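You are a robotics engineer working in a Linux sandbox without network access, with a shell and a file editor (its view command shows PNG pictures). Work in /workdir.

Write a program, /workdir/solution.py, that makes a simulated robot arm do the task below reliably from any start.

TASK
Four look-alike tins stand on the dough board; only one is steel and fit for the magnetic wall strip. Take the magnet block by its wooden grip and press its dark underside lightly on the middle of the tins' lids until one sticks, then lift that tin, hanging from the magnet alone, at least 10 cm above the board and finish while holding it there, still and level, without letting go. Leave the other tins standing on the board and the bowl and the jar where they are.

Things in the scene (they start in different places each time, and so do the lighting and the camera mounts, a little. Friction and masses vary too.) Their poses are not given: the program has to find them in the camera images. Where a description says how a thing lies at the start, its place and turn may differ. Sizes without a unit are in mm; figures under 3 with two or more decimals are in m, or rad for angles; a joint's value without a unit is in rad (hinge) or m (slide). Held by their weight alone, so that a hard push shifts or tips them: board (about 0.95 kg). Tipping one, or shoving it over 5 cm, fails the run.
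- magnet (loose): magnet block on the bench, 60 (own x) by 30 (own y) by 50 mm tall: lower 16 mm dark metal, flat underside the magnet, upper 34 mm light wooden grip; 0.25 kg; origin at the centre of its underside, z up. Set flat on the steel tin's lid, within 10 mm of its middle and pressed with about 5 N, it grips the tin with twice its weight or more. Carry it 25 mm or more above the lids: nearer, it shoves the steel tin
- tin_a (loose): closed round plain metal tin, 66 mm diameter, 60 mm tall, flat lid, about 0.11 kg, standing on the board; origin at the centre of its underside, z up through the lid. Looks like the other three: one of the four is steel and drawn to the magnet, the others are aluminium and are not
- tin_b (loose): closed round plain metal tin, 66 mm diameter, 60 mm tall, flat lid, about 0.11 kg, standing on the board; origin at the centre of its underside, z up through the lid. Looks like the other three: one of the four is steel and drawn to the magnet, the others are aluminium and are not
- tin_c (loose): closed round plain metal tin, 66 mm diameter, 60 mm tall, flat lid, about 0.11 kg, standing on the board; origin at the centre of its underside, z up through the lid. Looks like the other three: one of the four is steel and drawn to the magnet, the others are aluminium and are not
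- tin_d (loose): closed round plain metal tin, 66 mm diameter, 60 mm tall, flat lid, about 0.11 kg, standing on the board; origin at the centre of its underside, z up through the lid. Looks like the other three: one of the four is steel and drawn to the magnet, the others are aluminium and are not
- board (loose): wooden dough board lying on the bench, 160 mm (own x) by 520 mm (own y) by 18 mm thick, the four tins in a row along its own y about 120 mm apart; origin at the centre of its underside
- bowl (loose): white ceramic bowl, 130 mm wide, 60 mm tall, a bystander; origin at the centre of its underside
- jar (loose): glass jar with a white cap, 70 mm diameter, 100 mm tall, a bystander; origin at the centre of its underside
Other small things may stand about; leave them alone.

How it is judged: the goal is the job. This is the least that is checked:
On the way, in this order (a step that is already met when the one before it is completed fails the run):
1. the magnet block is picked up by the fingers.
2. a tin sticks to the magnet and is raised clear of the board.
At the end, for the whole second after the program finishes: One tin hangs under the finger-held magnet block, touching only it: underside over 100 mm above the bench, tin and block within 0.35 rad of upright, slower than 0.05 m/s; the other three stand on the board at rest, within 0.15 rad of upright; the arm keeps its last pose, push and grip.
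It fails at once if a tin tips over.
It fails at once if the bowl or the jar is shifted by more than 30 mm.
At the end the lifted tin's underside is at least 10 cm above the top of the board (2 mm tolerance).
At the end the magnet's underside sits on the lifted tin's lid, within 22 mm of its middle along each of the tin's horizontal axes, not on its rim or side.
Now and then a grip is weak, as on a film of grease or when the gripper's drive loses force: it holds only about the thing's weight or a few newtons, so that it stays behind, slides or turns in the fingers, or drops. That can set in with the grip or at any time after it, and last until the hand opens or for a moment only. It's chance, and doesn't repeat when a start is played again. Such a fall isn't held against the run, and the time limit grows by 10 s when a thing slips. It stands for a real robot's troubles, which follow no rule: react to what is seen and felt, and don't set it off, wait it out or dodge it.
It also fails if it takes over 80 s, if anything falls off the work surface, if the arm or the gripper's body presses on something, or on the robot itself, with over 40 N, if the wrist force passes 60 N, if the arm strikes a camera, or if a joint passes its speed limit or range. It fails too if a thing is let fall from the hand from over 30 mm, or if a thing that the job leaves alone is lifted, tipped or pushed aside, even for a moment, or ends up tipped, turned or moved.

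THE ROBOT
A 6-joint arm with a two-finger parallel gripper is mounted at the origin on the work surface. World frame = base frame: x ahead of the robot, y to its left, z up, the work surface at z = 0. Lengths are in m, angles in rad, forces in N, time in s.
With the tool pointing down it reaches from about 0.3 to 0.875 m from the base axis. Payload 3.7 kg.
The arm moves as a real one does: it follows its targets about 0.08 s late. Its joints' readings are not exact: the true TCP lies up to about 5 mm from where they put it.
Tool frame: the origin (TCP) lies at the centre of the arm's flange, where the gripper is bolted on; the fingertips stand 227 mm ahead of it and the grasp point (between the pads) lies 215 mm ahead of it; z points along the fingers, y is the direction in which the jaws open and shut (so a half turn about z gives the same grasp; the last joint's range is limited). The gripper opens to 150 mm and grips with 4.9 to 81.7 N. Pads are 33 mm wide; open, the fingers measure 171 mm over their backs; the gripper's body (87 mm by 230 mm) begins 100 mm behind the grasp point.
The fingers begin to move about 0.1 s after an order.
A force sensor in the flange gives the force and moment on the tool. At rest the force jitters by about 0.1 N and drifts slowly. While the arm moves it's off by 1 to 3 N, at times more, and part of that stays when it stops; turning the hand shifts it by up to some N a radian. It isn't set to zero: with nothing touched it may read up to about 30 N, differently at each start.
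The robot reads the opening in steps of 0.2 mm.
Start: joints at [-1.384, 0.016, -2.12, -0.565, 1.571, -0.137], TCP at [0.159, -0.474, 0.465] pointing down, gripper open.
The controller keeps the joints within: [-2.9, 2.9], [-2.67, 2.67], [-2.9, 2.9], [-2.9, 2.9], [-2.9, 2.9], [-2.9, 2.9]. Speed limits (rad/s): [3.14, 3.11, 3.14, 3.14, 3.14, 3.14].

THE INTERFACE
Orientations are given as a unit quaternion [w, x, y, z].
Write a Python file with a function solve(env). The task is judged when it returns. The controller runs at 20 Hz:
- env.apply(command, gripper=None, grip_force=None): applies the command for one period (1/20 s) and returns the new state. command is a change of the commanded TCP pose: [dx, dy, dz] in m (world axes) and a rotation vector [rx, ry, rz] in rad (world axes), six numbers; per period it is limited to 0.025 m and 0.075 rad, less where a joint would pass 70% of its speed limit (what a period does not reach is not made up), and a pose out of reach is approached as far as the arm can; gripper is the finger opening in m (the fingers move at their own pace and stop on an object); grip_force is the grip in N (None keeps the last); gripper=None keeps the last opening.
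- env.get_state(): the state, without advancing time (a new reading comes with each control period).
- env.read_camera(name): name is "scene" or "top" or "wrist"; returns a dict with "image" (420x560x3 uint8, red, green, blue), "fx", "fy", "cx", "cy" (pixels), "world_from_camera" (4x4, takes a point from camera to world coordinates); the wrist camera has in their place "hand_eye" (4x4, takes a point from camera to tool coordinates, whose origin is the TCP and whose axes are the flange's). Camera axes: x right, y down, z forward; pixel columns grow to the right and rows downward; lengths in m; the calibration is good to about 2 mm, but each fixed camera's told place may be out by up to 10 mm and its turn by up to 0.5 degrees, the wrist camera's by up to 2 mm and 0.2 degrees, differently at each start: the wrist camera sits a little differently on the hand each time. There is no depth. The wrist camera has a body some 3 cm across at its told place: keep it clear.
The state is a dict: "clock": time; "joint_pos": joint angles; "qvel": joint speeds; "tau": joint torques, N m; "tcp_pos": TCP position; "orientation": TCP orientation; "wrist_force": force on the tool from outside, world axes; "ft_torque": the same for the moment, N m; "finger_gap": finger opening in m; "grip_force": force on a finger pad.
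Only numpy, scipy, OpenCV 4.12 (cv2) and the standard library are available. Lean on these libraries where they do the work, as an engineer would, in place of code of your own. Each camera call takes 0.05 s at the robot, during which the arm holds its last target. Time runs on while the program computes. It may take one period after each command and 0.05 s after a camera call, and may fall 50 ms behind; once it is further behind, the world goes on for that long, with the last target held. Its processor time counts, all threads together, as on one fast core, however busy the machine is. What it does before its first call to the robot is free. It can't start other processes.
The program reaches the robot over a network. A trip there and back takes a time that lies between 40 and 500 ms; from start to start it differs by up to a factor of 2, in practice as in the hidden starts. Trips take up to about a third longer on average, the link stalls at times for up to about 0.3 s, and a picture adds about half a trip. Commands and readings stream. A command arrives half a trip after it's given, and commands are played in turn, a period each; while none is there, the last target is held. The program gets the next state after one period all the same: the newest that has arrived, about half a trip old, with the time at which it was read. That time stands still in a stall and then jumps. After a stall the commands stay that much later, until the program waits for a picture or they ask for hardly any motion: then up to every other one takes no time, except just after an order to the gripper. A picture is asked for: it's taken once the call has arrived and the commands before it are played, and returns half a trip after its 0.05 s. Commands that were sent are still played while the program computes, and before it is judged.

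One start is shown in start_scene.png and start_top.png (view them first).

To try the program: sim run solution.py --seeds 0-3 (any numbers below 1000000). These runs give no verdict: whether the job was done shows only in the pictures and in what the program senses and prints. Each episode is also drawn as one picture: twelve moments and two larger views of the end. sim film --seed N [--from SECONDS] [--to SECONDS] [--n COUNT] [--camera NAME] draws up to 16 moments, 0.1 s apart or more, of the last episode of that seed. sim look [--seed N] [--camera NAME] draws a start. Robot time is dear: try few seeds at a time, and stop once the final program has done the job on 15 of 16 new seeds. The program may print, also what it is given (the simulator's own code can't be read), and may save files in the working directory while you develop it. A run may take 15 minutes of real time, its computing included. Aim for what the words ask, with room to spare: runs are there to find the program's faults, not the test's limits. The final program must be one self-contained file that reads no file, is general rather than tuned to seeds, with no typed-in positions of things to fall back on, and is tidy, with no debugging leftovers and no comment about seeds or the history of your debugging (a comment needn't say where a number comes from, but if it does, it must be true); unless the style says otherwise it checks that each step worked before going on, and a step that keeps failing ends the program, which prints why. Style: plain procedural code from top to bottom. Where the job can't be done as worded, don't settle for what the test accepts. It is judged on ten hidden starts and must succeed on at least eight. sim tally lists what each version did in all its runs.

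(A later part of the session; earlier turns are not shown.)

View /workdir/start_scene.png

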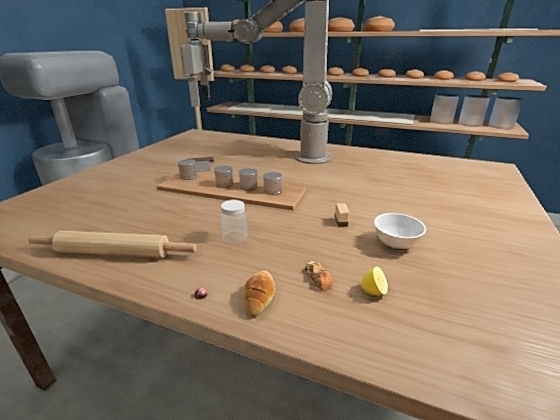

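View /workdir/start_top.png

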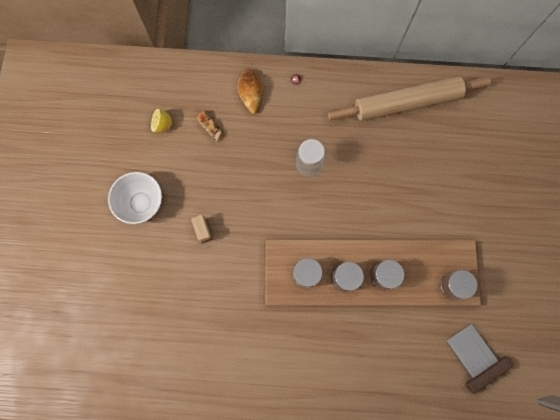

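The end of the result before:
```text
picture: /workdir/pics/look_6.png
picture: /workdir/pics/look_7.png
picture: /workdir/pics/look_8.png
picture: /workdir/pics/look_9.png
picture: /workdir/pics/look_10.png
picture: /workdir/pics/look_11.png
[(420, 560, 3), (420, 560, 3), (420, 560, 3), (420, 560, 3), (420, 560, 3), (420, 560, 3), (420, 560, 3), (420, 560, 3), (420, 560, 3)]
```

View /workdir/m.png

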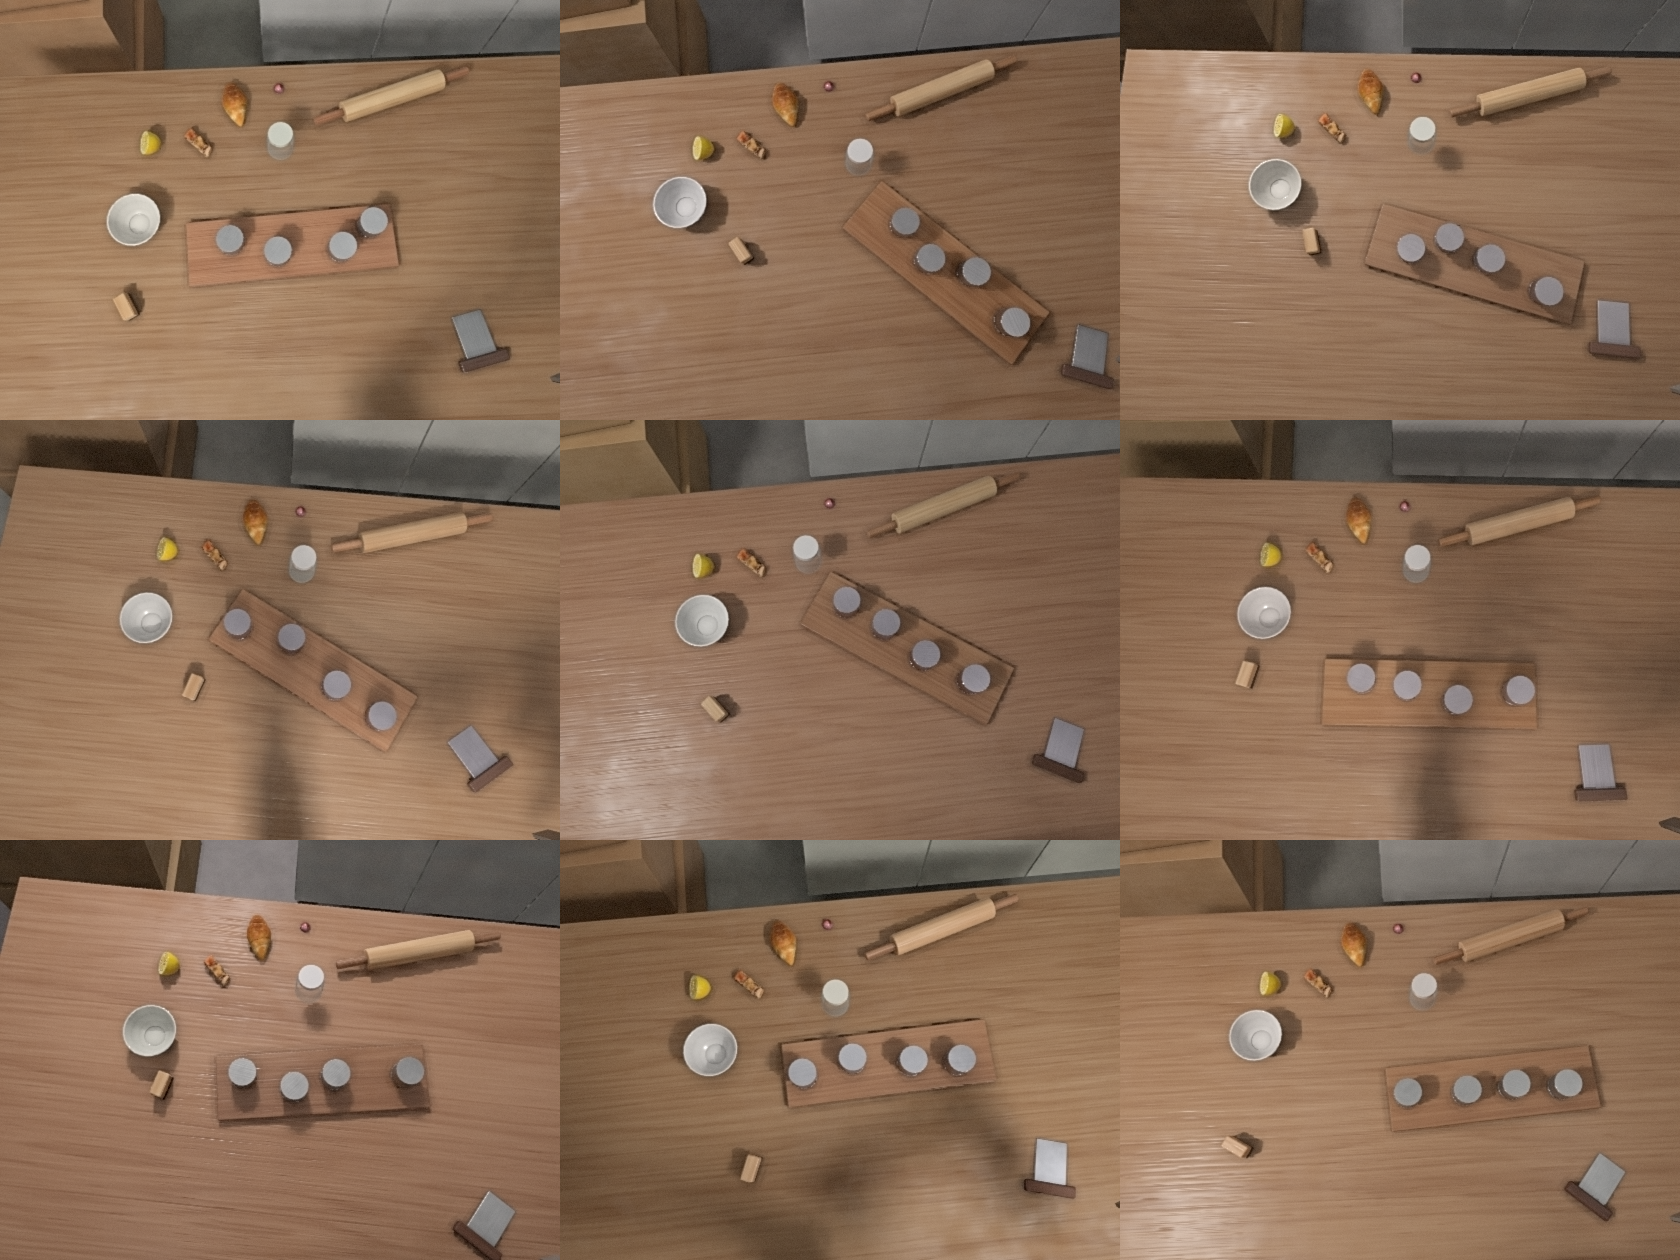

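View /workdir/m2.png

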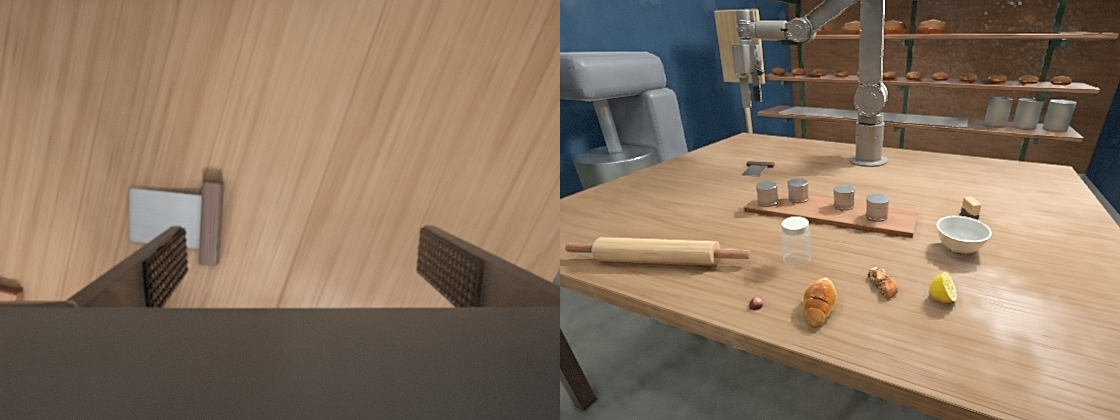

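```bash
cd /workdir; mkdir -p d; cat > probe.py <<'E'
import numpy as np, pickle, time
def solve(env):
    np.set_printoptions(precision=4,suppress=True)
    s=env.get_state(); print(s)
    D={}
    for c in ('top','scene','wrist'):
        D[c]=env.read_camera(c); print(c,{k:v for k,v in D[c].items() if k!='image'}, env.get_state()['clock'])
    D['s']=s
    for i in range(8):
        print(env.apply([0]*6)['clock'],end=' ')
    pickle.dump(D,open('/workdir/d/start_%d.pkl'%(time.time()*1000),'wb'))
E
sim run probe.py --seeds 1-2; ls d
```

```text
seed 1: ran (2.61 s)
  peaks (forces smoothed over 0.04 s; joint_speed as a share of its limit): {'wrist_N': 0.04, 'joint_speed': 0.0}
  printed:
    {'clock': 0.0, 'joint_pos': array([-1.3838,  0.0162, -2.1205, -0.5643,  1.5708, -0.1368]), 'qvel': array([-0.0007, -0.002 , -0.0015,  0.0001,  0.0021,  0.0014]), 'tau': array([  0.0291, -21.0177,  16.8137,  -4.7938,   0.0177,   0.0257]), 'tcp_pos': array([ 0.1591, -0.4738,  0.4648]), 'orientation': array([-0.0005,  0.8118, -0.5839, -0.0006]), 'wrist_force': array([ 0.4419, -4.4288, -1.8   ]), 'ft_torque': array([0.0215, 0.0077, 0.0107]), 'grip_force': 0.0, 'finger_gap': 0.149919}
    top {'fx': 472.3651329970717, 'fy': 472.3651329970717, 'cx': 277.3724103164549, 'cy': 213.4733700330438, 'world_from_camera': array([[-0.0392, -0.9741,  0.2227,  0.349 ],
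           [-0.9992,  0.041 ,  0.0033,  0.0762],
           [-0.0124, -0.2224, -0.9749,  1.1796],
           [ 0.    ,  0.    ,  0.    ,  1.    ]])} 0.1833
    scene {'fx': 327.2963091290159, 'fy': 327.2963091290159, 'cx': 278.95575698677925, 'cy': 212.25611601404268, 'world_from_camera': array([[-0.3522,  0.4226, -0.8351,  1.3893],
           [ 0.9359,  0.168 , -0.3097,  0.3749],
           [ 0.0095, -0.8906, -0.4546,  0.4552],
           [ 0.    ,  0.    ,  0.    ,  1.    ]])} 0.475
    wrist {'fx': 328.06046462267767, 'fy': 328.06046462267767, 'cx': 277.13932483888544, 'cy': 213.95789154218576, 'hand_eye': array([[ 0.    , -0.979 , -0.204 ,  0.0657],
           [ 1.    ,  0.0001, -0.0004, -0.0185],
           [ 0.0004, -0.204 ,  0.979 ,  0.0193],
           [ 0.    ,  0.    ,  0.    ,  1.    ]])} 0.7667
    0.8083 0.8583 0.9083 0.9583 1.0 1.0583 1.0917 1.1667 
seed 2: ran (2.82 s)
  peaks (forces smoothed over 0.04 s; joint_speed as a share of its limit): {'wrist_N': 0.04, 'joint_speed': 0.0}
  printed:
    {'clock': 0.0, 'joint_pos': array([-1.3838,  0.0162, -2.1205, -0.5643,  1.5708, -0.1368]), 'qvel': array([-0.0009, -0.0032,  0.0015,  0.0009,  0.0011, -0.0018]), 'tau': array([  0.0231, -21.0423,  16.7988,  -4.7985,  -0.0106,  -0.0203]), 'tcp_pos': array([ 0.1591, -0.4738,  0.4648]), 'orientation': array([-0.0005,  0.8118, -0.5839, -0.0006]), 'wrist_force': array([-0.1928, -1.3097, -6.0716]), 'ft_torque': array([ 0.0303, -0.0903,  0.0204]), 'grip_force': 0.0, 'finger_gap': 0.149919}
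    top {'fx': 472.3651329970717, 'fy': 472.3651329970717, 'cx': 277.3724103164549, 'cy': 213.4733700330438, 'world_from_camera': array([[-0.1012, -0.9703,  0.2198,  0.3639],
           [-0.9949,  0.0984, -0.0237,  0.0913],
           [ 0.0014, -0.2211, -0.9753,  1.1894],
           [ 0.    ,  0.    ,  0.    ,  1.    ]])} 0.275
    scene {'fx': 327.2963091290159, 'fy': 327.2963091290159, 'cx': 278.95575698677925, 'cy': 212.25611601404268, 'world_from_camera': array([[-0.388 ,  0.4354, -0.8123,  1.4028],
           [ 0.9215,  0.1655, -0.3515,  0.4045],
           [-0.0186, -0.8849, -0.4655,  0.4792],
           [ 0.    ,  0.    ,  0.    ,  1.    ]])} 0.5833
    wrist {'fx': 328.06046462267767, 'fy': 328.06046462267767, 'cx': 277.13932483888544, 'cy': 213.95789154218576, 'hand_eye': array([[ 0.    , -0.979 , -0.204 ,  0.0657],
           [ 1.    ,  0.0001, -0.0004, -0.0185],
           [ 0.0004, -0.204 ,  0.979 ,  0.0193],
           [ 0.    ,  0.    ,  0.    ,  1.    ]])} 0.9333
    0.9833 1.0333 1.0583 1.125 1.175 1.225 1.2667 1.3083 
seed 1 drawn, picture: /workdir/pics/film_2_1.png
seed 2 drawn, picture: /workdir/pics/film_2_2.png
2 run
start_1799213396547.pkl
start_1799213396721.pkl
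```

```bash
cd /workdir; cat > probe2.py <<'E'
import numpy as np, pickle, time
from scipy.spatial.transform import Rotation as Rot
def down(yaw): return Rot.from_euler('z',yaw)*Rot.from_euler('x',np.pi)
def solve(env):
    np.set_printoptions(precision=4,suppress=True,linewidth=200)
    s=env.get_state(); C={'p':s['tcp_pos'].copy(),'R':Rot.from_quat(s['orientation'],scalar_first=True)}
    D=[];LOG=[]
    def ap(c,**k):
        s=env.apply(c,**k); LOG.append((C['p'].copy(),s)); return s
    def move(p,R,v=0.3,**k):
        d=np.array(p)-C['p']; r=(R*C['R'].inv()).as_rotvec()
        n=int(max(np.linalg.norm(d)/v*1.5,np.linalg.norm(r)/0.8,0.4)*20)+1
        u=np.linspace(0,1,n+1); u=3*u*u-2*u**3
        for du in np.diff(u):
            C['p']=C['p']+d*du; ap(np.r_[d*du,r*du],**k)
        C['R']=R
    def wait(n,**k):
        for i in range(n): s=ap(np.zeros(6),**k)
        return s
    def snap(tag,cams=('wrist',)):
        s=wait(8)
        for c in cams: D.append((tag,c,env.read_camera(c),env.get_state()))
        print(tag,round(s['clock'],2),'err',s['tcp_pos']-C['p'],'F',s['wrist_force'],s['finger_gap'],s['grip_force'],s['joint_pos'])
    top=env.read_camera('top')
    def bp(u,v,z):
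        T=top['world_from_camera']; d=T[:3,:3]@[(u-top['cx'])/top['fx'],(v-top['cy'])/top['fy'],1]
        return T[:3,3]+d*(z-T[2,3])/d[2]
    m=bp(123.5,307,.05); a=bp(117,295,.05)-bp(130,319,.05); yaw=np.arctan2(a[1],a[0])
    tins=[bp(*p,.078) for p in [(230,239),(278,251),(343,245),(373,220)]]
    print(m,yaw,tins)
    c=np.mean(tins,0)
    move([c[0]-.05,c[1],.46],down(0)); snap('tins')
    move([m[0]-.04,m[1],.40],down(0)); snap('mag0',('wrist','top','scene'))
    move([m[0],m[1],.33],down(yaw),gripper=.07); snap('mag1')
    move([m[0],m[1],.25],down(yaw),v=.1); snap('mag2')
    wait(20,gripper=0,grip_force=40); snap('grip')
    move([m[0],m[1],.37],down(yaw),v=.15); snap('lift',('wrist','top','scene'))
    for k,t in enumerate(tins):
        move([t[0],t[1],.37],down(0),v=.2); snap('over%d'%k)
        move([t[0],t[1],.336],down(0),v=.08); wait(10); f0=np.mean([wait(1)['wrist_force'][2] for i in range(4)])
        for i in range(80):
            C['p']=C['p']+[0,0,-.0002]; s=ap([0,0,-.0002,0,0,0])
            if s['wrist_force'][2]-f0>3: break
        wait(10)
        if k in(0,): 
            for p,s in LOG[-30:]: print(round(s['clock'],2),p[2].round(5),s['tcp_pos'][2].round(5),s['wrist_force'])
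        snap('press%d'%k); print('f0',f0)
        move([t[0],t[1],.37],down(0),v=.06); snap('up%d'%k,('wrist','scene'))
        if s['clock']>70 or env.get_state()['wrist_force'][2]-f0<-0.8: break
    pickle.dump((D,LOG),open('/workdir/d/p2.pkl','wb'))
E
sim run probe2.py --seeds 1
```

```text
seed 1: ran (41.12 s)
  peaks (forces smoothed over 0.04 s; joint_speed as a share of its limit): {'wrist_N': 30.17, 'joint_speed': 0.37}
  printed:
    [0.3964 0.4513 0.05  ] 0.5206570790426173 [array([0.5434, 0.1944, 0.078 ]), array([0.5102, 0.0821, 0.078 ]), array([ 0.5181, -0.0713,  0.078 ]), array([ 0.5752, -0.1467,  0.078 ])]
    tins 3.53 err [-0.0001 -0.0002  0.0006] F [ 1.0479 -0.591  -1.6093] 0.149919 0.0 [-0.1109 -0.0081 -2.1626 -0.5851  1.5708 -0.1108]
    mag0 6.53 err [-0.     -0.0003  0.0006] F [ 1.4598 -1.0067 -2.0222] 0.149919 0.0 [ 0.7832  0.2899 -2.0303 -0.7506  1.5694  0.7833]
    mag1 8.42 err [ 0.     -0.0001 -0.0003] F [ 0.4338  0.5575 -1.5074] 0.06991499999999999 0.0 [ 0.7361  0.4784 -2.0322 -0.9391  1.57    0.2159]
    mag2 10.3 err [ 0.0001 -0.0002  0.0005] F [ 1.2698  0.4534 -1.408 ] 0.06991499999999999 0.0 [ 0.7359  0.6667 -2.0759 -1.1732  1.5702  0.2153]
    grip 11.99 err [ 0.     -0.0002  0.0005] F [ 1.6601  0.3574 -2.8632] 0.029913 39.992090463638306 [ 0.7359  0.6666 -2.0761 -1.1732  1.5707  0.2153]
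    lift 13.86 err [-0.0001 -0.0003  0.0011] F [ 1.0843  1.1545 -5.1554] 0.029913 39.991360902786255 [ 0.7359  0.3942 -1.9917 -0.8173  1.5703  0.2153]
    over0 17.33 err [ 0.     -0.0001  0.0006] F [ 1.194   0.2595 -4.204 ] 0.029913 39.991580843925476 [ 0.225   0.3527 -2.0633 -0.8467  1.5704  0.2249]
    20.45 0.3302 0.33176 [ 1.845  -0.869  -4.8449]
    20.5 0.33 0.33156 [ 1.6782 -1.0062 -4.5737]
    20.55 0.3298 0.33136 [ 1.8058 -1.167  -4.4301]
    20.57 0.3296 0.33126 [ 1.7004 -1.228  -4.4317]
    20.65 0.3294 0.33096 [ 1.8324 -1.4251 -4.2358]
    20.71 0.3292 0.33073 [ 1.7855 -1.4337 -3.9874]
    20.74 0.329 0.33059 [ 1.5889 -1.4092 -3.7727]
    20.8 0.3288 0.33036 [ 1.6496 -1.6998 -3.887 ]
    20.85 0.3286 0.33016 [ 1.4623 -1.589  -4.059 ]
    20.9 0.3284 0.32996 [ 1.6497 -1.9029 -4.2187]
    20.95 0.3282 0.32976 [ 1.5369 -1.579  -4.1507]
    21.0 0.328 0.32956 [ 1.6951 -1.2773 -3.9216]
    21.05 0.3278 0.32936 [ 1.7157 -1.4257 -3.9474]
    21.08 0.3276 0.32922 [ 1.6213 -1.4566 -3.983 ]
    21.15 0.3274 0.32896 [ 1.8312 -1.5629 -4.4539]
    21.2 0.3272 0.32876 [ 2.135  -1.2988 -4.2401]
    21.25 0.327 0.32856 [ 2.1673 -1.4272 -4.3145]
    21.29 0.3268 0.32843 [ 1.116  -1.3001 -1.2127]
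    21.35 0.3266 0.32843 [ 1.2915 -1.192  -1.9928]
    21.4 0.3264 0.32842 [ 1.0917 -1.2145 -0.508 ]
    21.45 0.3264 0.32842 [ 0.6947 -1.2815  1.0579]
    21.5 0.3264 0.32841 [-0.0176 -1.2504  3.1825]
    21.55 0.3264 0.32841 [ 0.0097 -0.9728  5.063 ]
    21.61 0.3264 0.32841 [-0.3744 -1.4279  6.3857]
    21.65 0.3264 0.32841 [-0.3845 -1.174   6.4406]
    21.7 0.3264 0.32841 [-0.3331 -1.4332  6.3011]
    21.74 0.3264 0.32841 [-0.6619 -1.3636  6.0928]
    21.77 0.3264 0.32841 [-0.3738 -1.4438  6.0552]
    21.82 0.3264 0.32841 [-0.3496 -1.2513  6.2178]
    21.87 0.3264 0.32841 [-0.4906 -1.5652  6.3401]
    press0 22.29 err [ 0.0004 -0.0001  0.002 ] F [-0.3125 -1.4274  6.2944] 0.029913 39.99014675617218 [ 0.2248  0.4472 -2.1078 -0.9892  1.5702  0.2249]
    f0 -4.100958792544972
    up0 24.08 err [ 0.     -0.0002  0.0007] F [ 2.1217 -0.734  -4.7752] 0.029913 39.99152719974518 [ 0.2248  0.3525 -2.0633 -0.8466  1.5702  0.2249]
    over1 25.89 err [ 0.     -0.0006  0.0008] F [ 2.2003 -0.1104 -4.1989] 0.029913 39.99197781085968 [ 0.026   0.2402 -2.2406 -0.9119  1.5704  0.0268]
    press1 30.74 err [ 0.0004 -0.0001  0.0017] F [-0.4462 -0.5751  5.2028] 0.029913 39.994091391563416 [ 0.0268  0.3533 -2.2908 -1.0779  1.5706  0.0268]
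    f0 -4.752142989691368
    up1 32.48 err [ 0.     -0.0002  0.0007] F [ 1.5718 -0.6245 -4.2824] 0.029913 39.99177396297455 [ 0.0268  0.2405 -2.2405 -0.9118  1.5706  0.0268]
    over2 34.64 err [-0.     -0.0004  0.0006] F [ 1.6893 -0.5772 -3.8298] 0.029913 39.99187231063843 [-0.2682  0.2526 -2.2227 -0.906   1.571  -0.2678]
    press2 37.46 err [ 0.0017 -0.0006  0.0053] F [ 0.5612 -3.6439 18.6677] 0.029913 39.98899519443512 [-0.2676  0.3394 -2.2602 -1.0447  1.5694 -0.2679]
    f0 17.73734333207395
    up2 38.92 err [ 0.     -0.0001  0.0009] F [ 1.7631 -0.6884 -4.317 ] 0.029913 39.991602301597595 [-0.2676  0.2524 -2.2225 -0.9064  1.5711 -0.2679]
seed 1 drawn, picture: /workdir/pics/film_3_1.png
1 run
```

```bash
cd /workdir; cat > v.py <<'E'
import pickle,cv2,numpy as np
D,LOG=pickle.load(open('d/p2.pkl','rb'))
ims=[]
for t,c,f,s in D:
    if c!='wrist': continue
    im=f['image'][:,:,::-1].copy(); cv2.putText(im,t,(5,400),0,1,(0,255,0),2); ims.append(im)
while len(ims)%3: ims.append(ims[0]*0)
R=[np.hstack(ims[i:i+3]) for i in range(0,len(ims),3)]
cv2.imwrite('m.png',np.vstack(R[:3]));cv2.imwrite('m2.png',np.vstack(R[3:]))
np.set_printoptions(precision=4,suppress=True)
for p,s in LOG:
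    if 34.6<s['clock']<38.5: print(round(s['clock'],2),p[2].round(4),s['tcp_pos'],s['wrist_force'],s['finger_gap'])
E
python3 v.py
```

View /workdir/m.png

View /workdir/m2.png

View /workdir/pics/film_3_1.png

```text
34.64 0.37 [ 0.5181 -0.0717  0.3706] [ 1.6893 -0.5772 -3.8298] 0.029913
34.97 0.3694 [ 0.5181 -0.0715  0.3706] [ 1.6462 -0.7611 -3.7583] 0.029913
35.02 0.3678 [ 0.5181 -0.0715  0.3706] [ 1.5641 -0.7008 -3.7227] 0.029913
35.07 0.3654 [ 0.5181 -0.0714  0.3706] [ 1.853  -0.6512 -3.6974] 0.029913
35.12 0.3623 [ 0.5181 -0.0714  0.3706] [ 1.6211 -0.8233 -3.6374] 0.029913
35.17 0.3588 [ 0.5182 -0.0715  0.3702] [ 1.3254 -0.6691 -3.7435] 0.029913
35.23 0.355 [ 0.5185 -0.0715  0.3696] [ 1.2138 -0.7581 -2.9985] 0.029913
35.27 0.351 [ 0.5186 -0.0716  0.3684] [ 1.6913 -0.9208 -3.5727] 0.029913
35.33 0.3472 [ 0.5186 -0.0716  0.3655] [ 2.1728 -1.0489 -3.4302] 0.029913
35.38 0.3437 [ 0.5185 -0.0715  0.362 ] [ 1.6859 -0.2762 -3.6461] 0.029913
35.42 0.3406 [ 0.5184 -0.0715  0.3586] [ 2.1301 -0.2468 -3.7823] 0.029913
35.46 0.3382 [ 0.5182 -0.0715  0.3553] [ 1.382  -0.5227 -3.6925] 0.029913
35.52 0.3366 [ 0.5182 -0.0714  0.3506] [ 2.1009 -0.7538 -3.3173] 0.029913
35.57 0.336 [ 0.5182 -0.0715  0.3476] [ 1.3535 -0.8313 -4.0895] 0.029913
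35.62 0.336 [ 0.5182 -0.0715  0.344 ] [ 0.2049 -0.6719  1.9871] 0.029913
35.64 0.336 [ 0.5184 -0.0715  0.3429] [-6.788   0.6443 25.0841] 0.029913
35.73 0.336 [ 0.5194 -0.0717  0.3418] [-5.885   1.7195 27.8719] 0.029913
35.76 0.336 [ 0.5196 -0.0717  0.3415] [-6.0153  1.8665 29.0204] 0.029913
35.83 0.336 [ 0.5198 -0.0717  0.341 ] [-5.3995  2.1712 26.7857] 0.029913
35.88 0.336 [ 0.5198 -0.0717  0.3409] [-1.8807  1.0831 20.9287] 0.029913
35.92 0.336 [ 0.5197 -0.0717  0.3409] [-0.7106  0.6414 18.7907] 0.029913
35.98 0.336 [ 0.5197 -0.0717  0.3408] [-0.1996  0.6636 17.9909] 0.029913
36.02 0.336 [ 0.5197 -0.0717  0.3408] [-0.3289  0.6086 18.0015] 0.029913
36.07 0.336 [ 0.5197 -0.0717  0.3408] [-0.253   0.671  17.8221] 0.029913
36.12 0.336 [ 0.5197 -0.0717  0.3408] [-0.3723  0.653  17.9319] 0.029913
36.17 0.336 [ 0.5197 -0.0717  0.3408] [-0.095   0.5068 17.7671] 0.029913
36.23 0.336 [ 0.5197 -0.0717  0.3408] [-0.2457  0.5523 17.573 ] 0.029913
36.27 0.336 [ 0.5197 -0.0717  0.3408] [-0.2721  0.5627 17.6773] 0.029913
36.33 0.3358 [ 0.5197 -0.0717  0.3408] [-0.2904  0.4242 17.8964] 0.029913
36.38 0.3356 [ 0.5197 -0.0717  0.3408] [-0.3107  0.6093 18.0369] 0.029913
36.43 0.3354 [ 0.5197 -0.0717  0.3408] [-0.275   0.5075 17.6768] 0.029913
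36.48 0.3352 [ 0.5197 -0.0717  0.3408] [-0.3417  0.6633 17.7051] 0.029913
36.53 0.335 [ 0.5197 -0.0717  0.3408] [-1.5252  1.0759 19.5795] 0.029913
36.58 0.3348 [ 0.5197 -0.0717  0.3407] [-2.5356  1.0465 21.5168] 0.029913
36.61 0.3348 [ 0.5197 -0.0717  0.3407] [-3.4944  1.3612 22.6355] 0.029913
36.65 0.3348 [ 0.5197 -0.0717  0.3406] [-3.7044  1.6631 23.5879] 0.029913
36.73 0.3348 [ 0.5197 -0.0717  0.3404] [-4.5878  2.0214 25.6194] 0.029913
36.78 0.3348 [ 0.5197 -0.0717  0.3403] [-3.0308  1.4909 22.7943] 0.029913
36.83 0.3348 [ 0.5198 -0.0718  0.3402] [-2.214  -1.3764 22.4953] 0.029913
36.87 0.3348 [ 0.5198 -0.0718  0.3401] [-1.968  -1.4353 22.7306] 0.029913
36.92 0.3348 [ 0.5198 -0.0718  0.3401] [-0.2891 -2.4643 20.6229] 0.029913
36.98 0.3348 [ 0.5198 -0.0718  0.3402] [ 0.0867 -2.9059 20.4477] 0.029913
37.03 0.3348 [ 0.5198 -0.0718  0.3402] [ 0.5571 -3.2619 20.0616] 0.029913
37.08 0.3348 [ 0.5198 -0.0719  0.3402] [ 0.6803 -3.3501 20.2365] 0.029913
37.12 0.3348 [ 0.5198 -0.0719  0.3402] [ 0.6726 -3.4618 19.7423] 0.029913
37.17 0.3348 [ 0.5198 -0.0719  0.3402] [ 1.1093 -3.6081 19.7099] 0.029913
37.23 0.3348 [ 0.5198 -0.0719  0.3402] [ 0.8257 -3.6674 19.7465] 0.029913
37.27 0.3348 [ 0.5198 -0.0719  0.3402] [ 0.68   -3.4615 18.6741] 0.029913
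37.32 0.3348 [ 0.5198 -0.0719  0.3402] [ 0.4827 -3.4381 18.905 ] 0.029913
37.38 0.3348 [ 0.5198 -0.0719  0.3401] [ 0.5935 -3.417  18.599 ] 0.029913
37.42 0.3348 [ 0.5198 -0.0719  0.3401] [ 0.5349 -3.59   18.6076] 0.029913
37.46 0.3348 [ 0.5198 -0.0719  0.3401] [ 0.5612 -3.6439 18.6677] 0.029913
37.81 0.3351 [ 0.5198 -0.0719  0.3401] [ 0.5296 -3.4868 18.4598] 0.029913
37.87 0.336 [ 0.5198 -0.0719  0.3401] [ 0.154  -3.6021 18.0252] 0.029913
37.91 0.3374 [ 0.5198 -0.0719  0.3401] [ 0.4909 -3.4183 18.2916] 0.029913
37.96 0.3392 [ 0.5198 -0.0719  0.3401] [ 0.3882 -3.3487 18.3178] 0.029913
38.02 0.3414 [ 0.5198 -0.0719  0.3401] [ 0.6197 -3.5425 18.4582] 0.029913
38.06 0.3439 [ 0.5198 -0.0719  0.3401] [ 3.4964 -3.6612 15.4031] 0.029913
38.12 0.3466 [ 0.5197 -0.0718  0.3402] [ 4.621  -2.752   9.0288] 0.029913
38.17 0.3495 [ 0.5193 -0.0717  0.3405] [ 4.1589 -1.3888  3.476 ] 0.029913
38.22 0.3524 [ 0.5188 -0.0715  0.3408] [ 2.9951 -1.1829 -3.4533] 0.029913
38.27 0.3553 [ 0.518  -0.0713  0.3417] [ 3.2461 -0.8309 -5.1052] 0.029913
38.32 0.3582 [ 0.5178 -0.0712  0.3434] [ 1.4625 -1.2512 -5.0487] 0.029913
38.36 0.3609 [ 0.5178 -0.0712  0.3459] [ 2.4447 -1.3803 -4.3077] 0.029913
38.4 0.3634 [ 0.5179 -0.0712  0.3488] [ 1.7173 -1.4469 -4.8548] 0.029913
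38.47 0.3656 [ 0.5181 -0.0713  0.3536] [ 1.507  -0.2901 -4.1457] 0.029913
```

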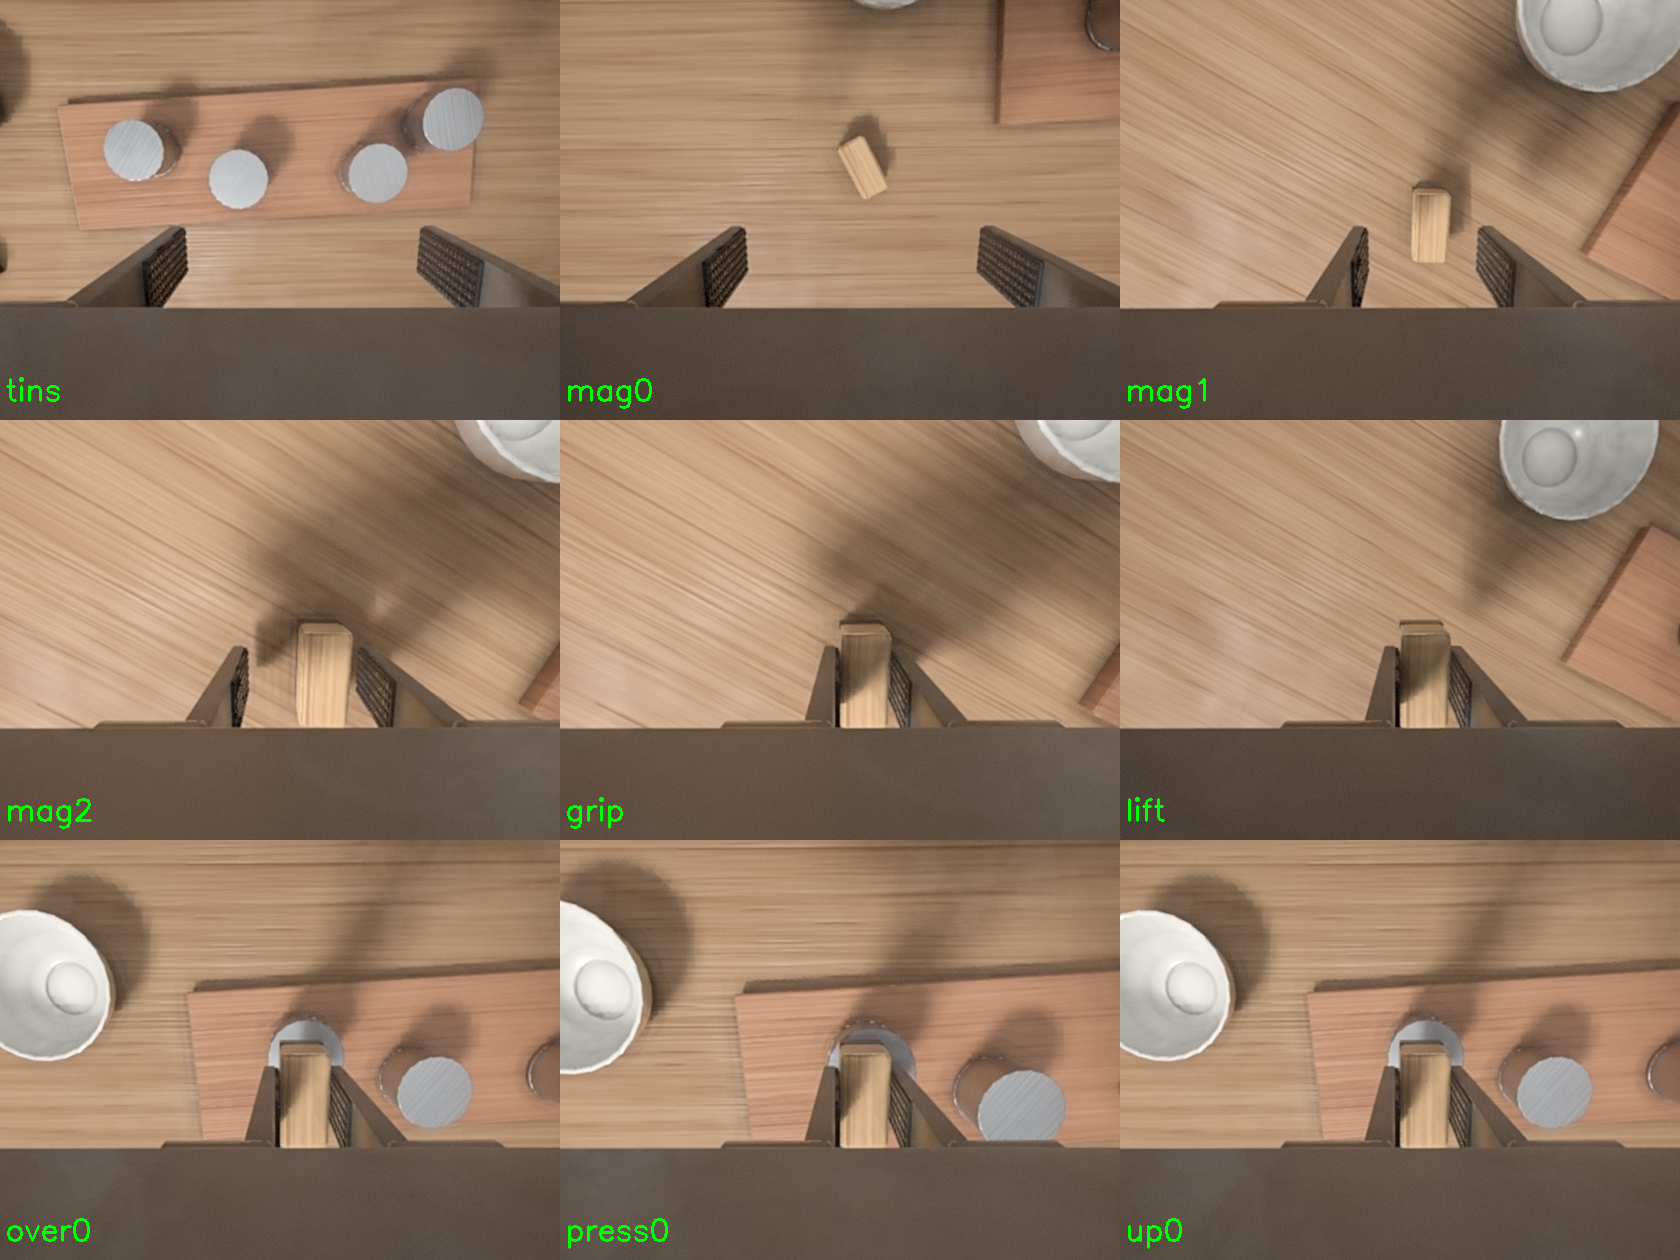

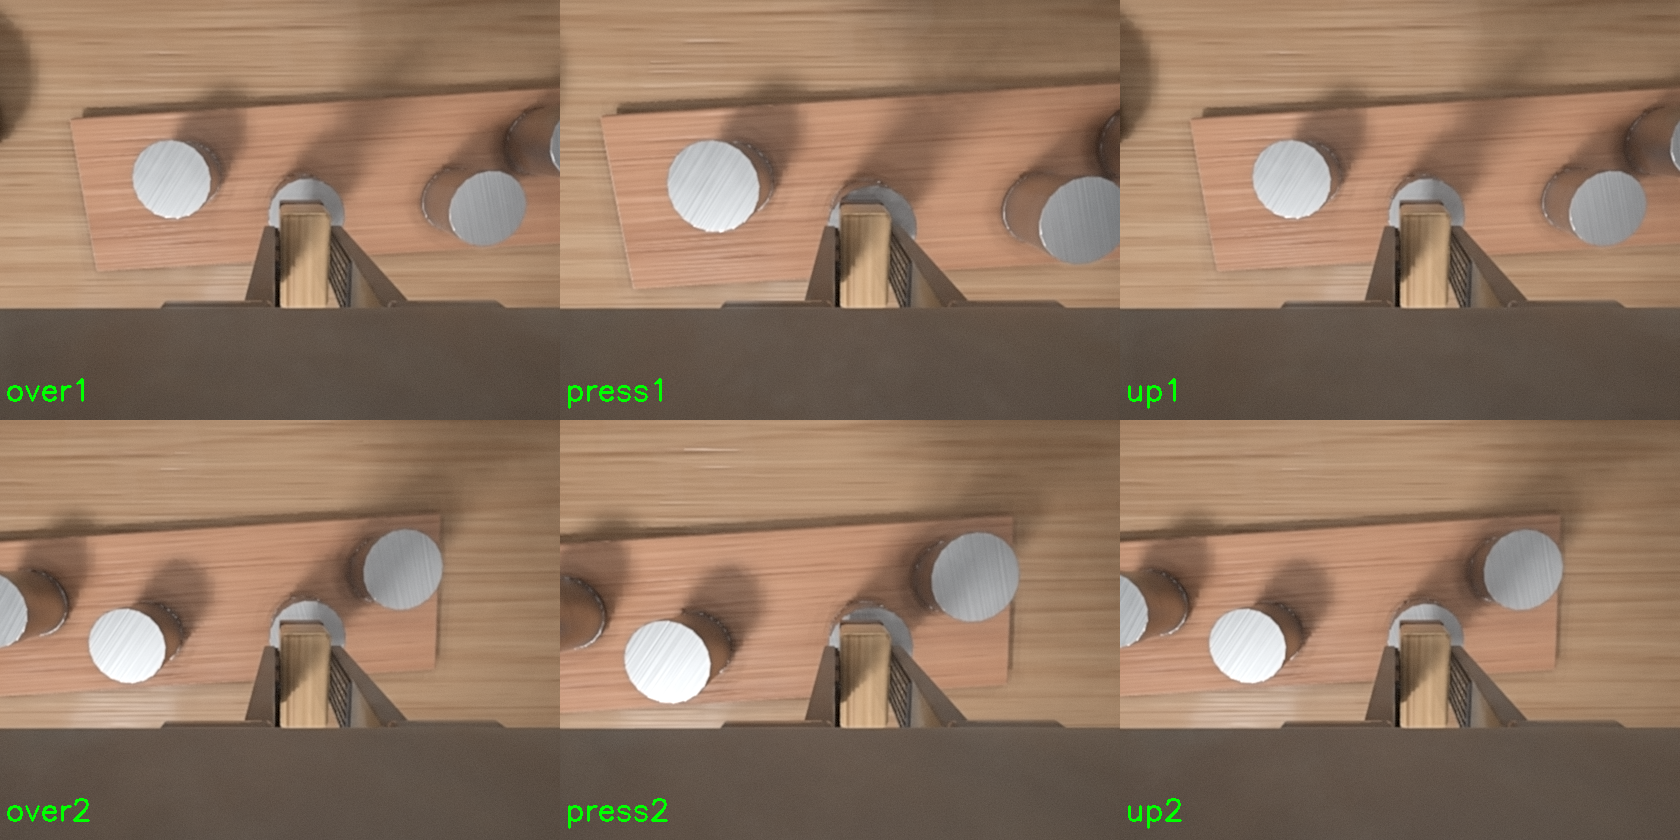

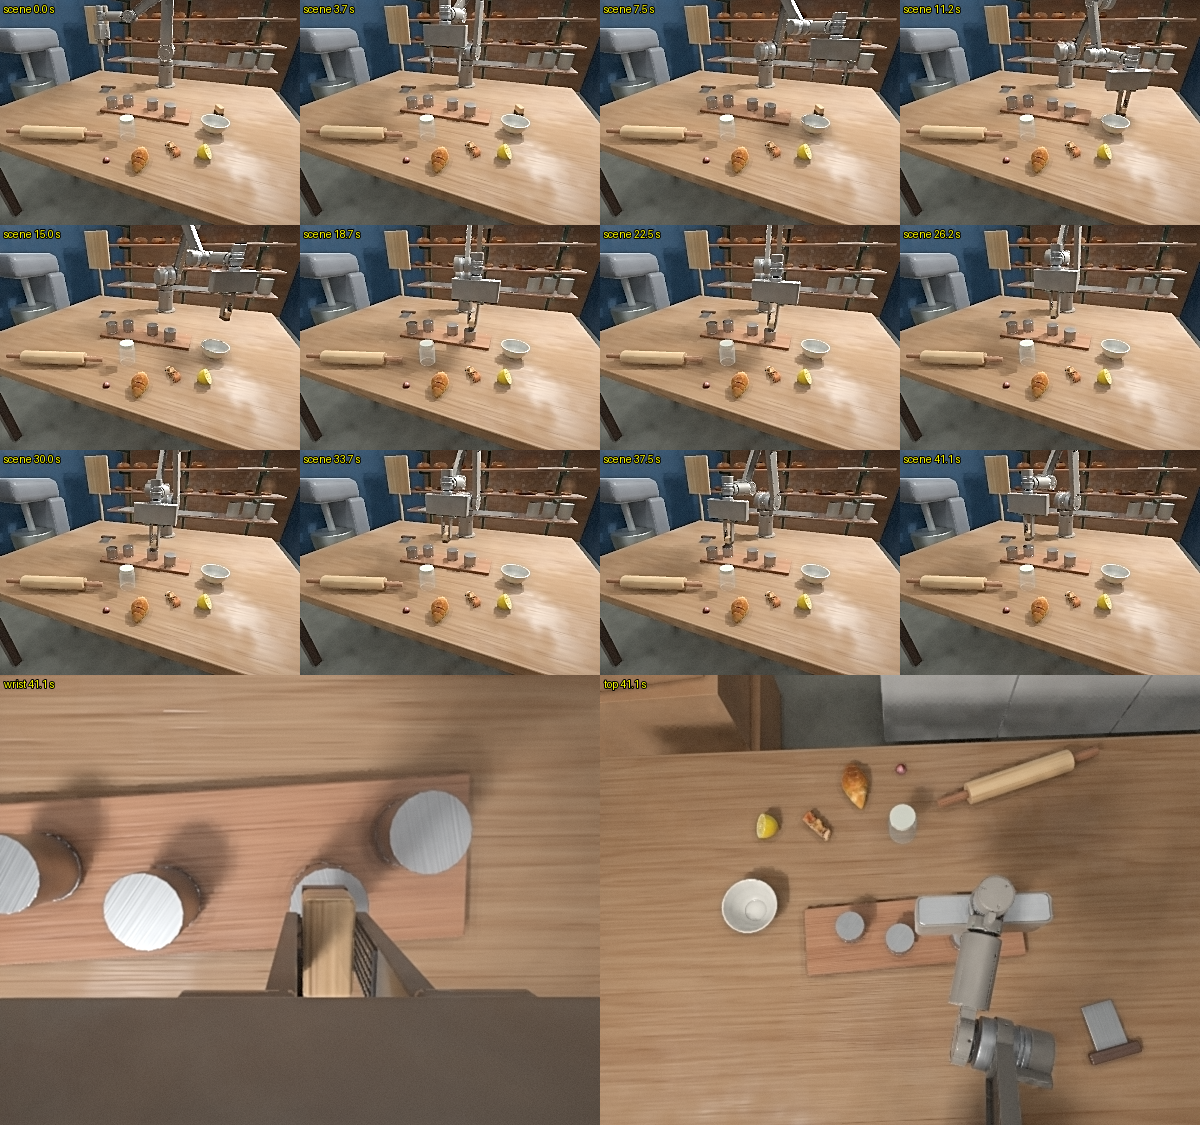

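```bash
cd /workdir; sim film --seed 1 --from 35.2 --to 36.0 --n 8 --camera wrist; sim film --seed 1 --from 35.2 --to 36.0 --n 8 --camera scene; cat > v.py <<'E'
import pickle,cv2,numpy as np
D,LOG=pickle.load(open('d/p2.pkl','rb'))
ims=[cv2.resize(f['image'][160:310,240:390,::-1],None,fx=3.5,fy=3.5,interpolation=cv2.INTER_CUBIC) for t,c,f,s in D if c=='wrist' and t[-1] in '12' and t[:2]!='ma']
cv2.imwrite('m.png',np.vstack([np.hstack(ims[:3]),np.hstack(ims[3:])]))
np.set_printoptions(precision=4,suppress=True)
for t,c,f,s in D: print(t,c,s['tcp_pos'],s['ft_torque'],s['wrist_force'])
E
python3 v.py
```

View /workdir/m.png

```text
picture: /workdir/pics/part_0_1.png
picture: /workdir/pics/part_1_1.png
tins wrist [0.4867 0.0144 0.4607] [0.026  0.0262 0.013 ] [ 1.4529 -0.3989 -2.19  ]
mag0 wrist [0.3564 0.451  0.4006] [ 0.0233  0.0227 -0.0013] [ 1.4484 -0.5423 -2.2105]
mag0 top [0.3564 0.451  0.4007] [ 0.0134  0.0363 -0.0012] [ 1.5569 -0.4698 -1.7278]
mag0 scene [0.3564 0.451  0.4007] [0.0009 0.0356 0.0037] [ 1.6368 -0.6466 -1.6599]
mag1 wrist [0.3964 0.4511 0.3307] [0.0089 0.0271 0.0098] [ 0.2308  0.5962 -1.6803]
mag2 wrist [0.3965 0.451  0.2505] [0.0203 0.0262 0.0013] [ 1.4035  0.2925 -1.3738]
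grip wrist [0.3964 0.451  0.2505] [ 0.0752 -0.0221  0.007 ] [ 1.3977  0.752  -2.9237]
lift wrist [0.3964 0.451  0.3706] [-0.0101  0.0486 -0.0031] [ 1.0434  1.1223 -4.6063]
lift top [0.3964 0.451  0.3705] [ 0.0124  0.043  -0.0064] [ 0.8286  0.9904 -4.9581]
lift scene [0.3965 0.451  0.3706] [0.0182 0.0368 0.0209] [ 1.0673  1.0432 -4.6847]
over0 wrist [0.5435 0.1943 0.3706] [0.028  0.0342 0.0164] [ 1.5386  0.2685 -4.0954]
press0 wrist [0.5439 0.1943 0.3284] [-0.0994  0.7667 -0.0115] [-0.4616 -1.5055  6.1958]
up0 wrist [0.5435 0.1942 0.3707] [ 0.0079  0.0301 -0.003 ] [ 1.9422 -0.7992 -4.2955]
up0 scene [0.5435 0.1942 0.3707] [ 0.0184  0.0408 -0.0129] [ 2.0024 -0.7476 -4.7644]
over1 wrist [0.5102 0.0819 0.3708] [ 0.0227  0.0242 -0.0171] [ 2.1862 -0.4828 -4.4472]
press1 wrist [0.5106 0.0819 0.3285] [ 0.0678  0.6227 -0.0135] [-0.4396 -0.5452  5.2103]
up1 wrist [0.5102 0.0819 0.3707] [0.0351 0.0397 0.0072] [ 1.2744 -0.6633 -4.2342]
up1 scene [0.5102 0.0819 0.3707] [0.0096 0.0299 0.0005] [ 1.4763 -0.8703 -4.3402]
over2 wrist [ 0.5181 -0.0715  0.3706] [ 0.0194  0.0182 -0.0054] [ 1.6066 -0.5743 -3.7523]
press2 wrist [ 0.5198 -0.0719  0.3401] [-0.7567  0.2959 -0.01  ] [ 0.3095 -3.8901 18.2306]
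up2 wrist [ 0.5182 -0.0713  0.3708] [ 0.0282  0.0255 -0.0004] [ 1.8915 -0.7831 -4.4817]
up2 scene [ 0.5182 -0.0713  0.3708] [ 0.0184  0.0273 -0.0073] [ 1.9908 -0.4739 -4.5551]
```

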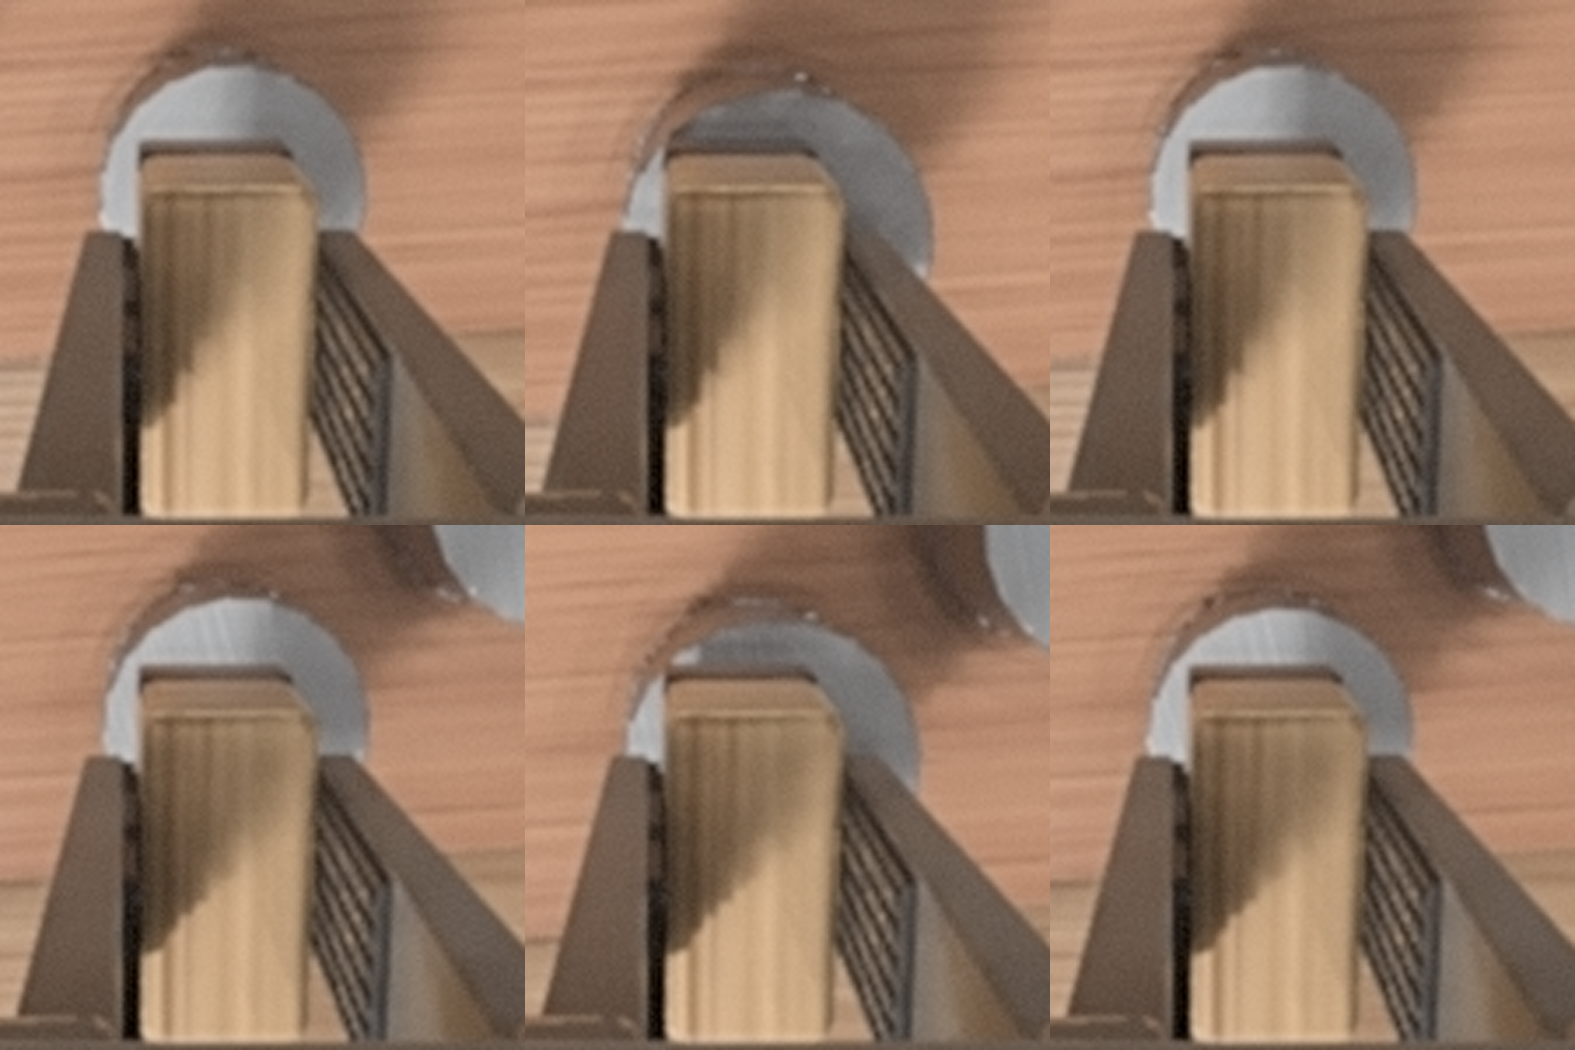

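View /workdir/pics/part_0_1.png

View /workdir/pics/part_1_1.png

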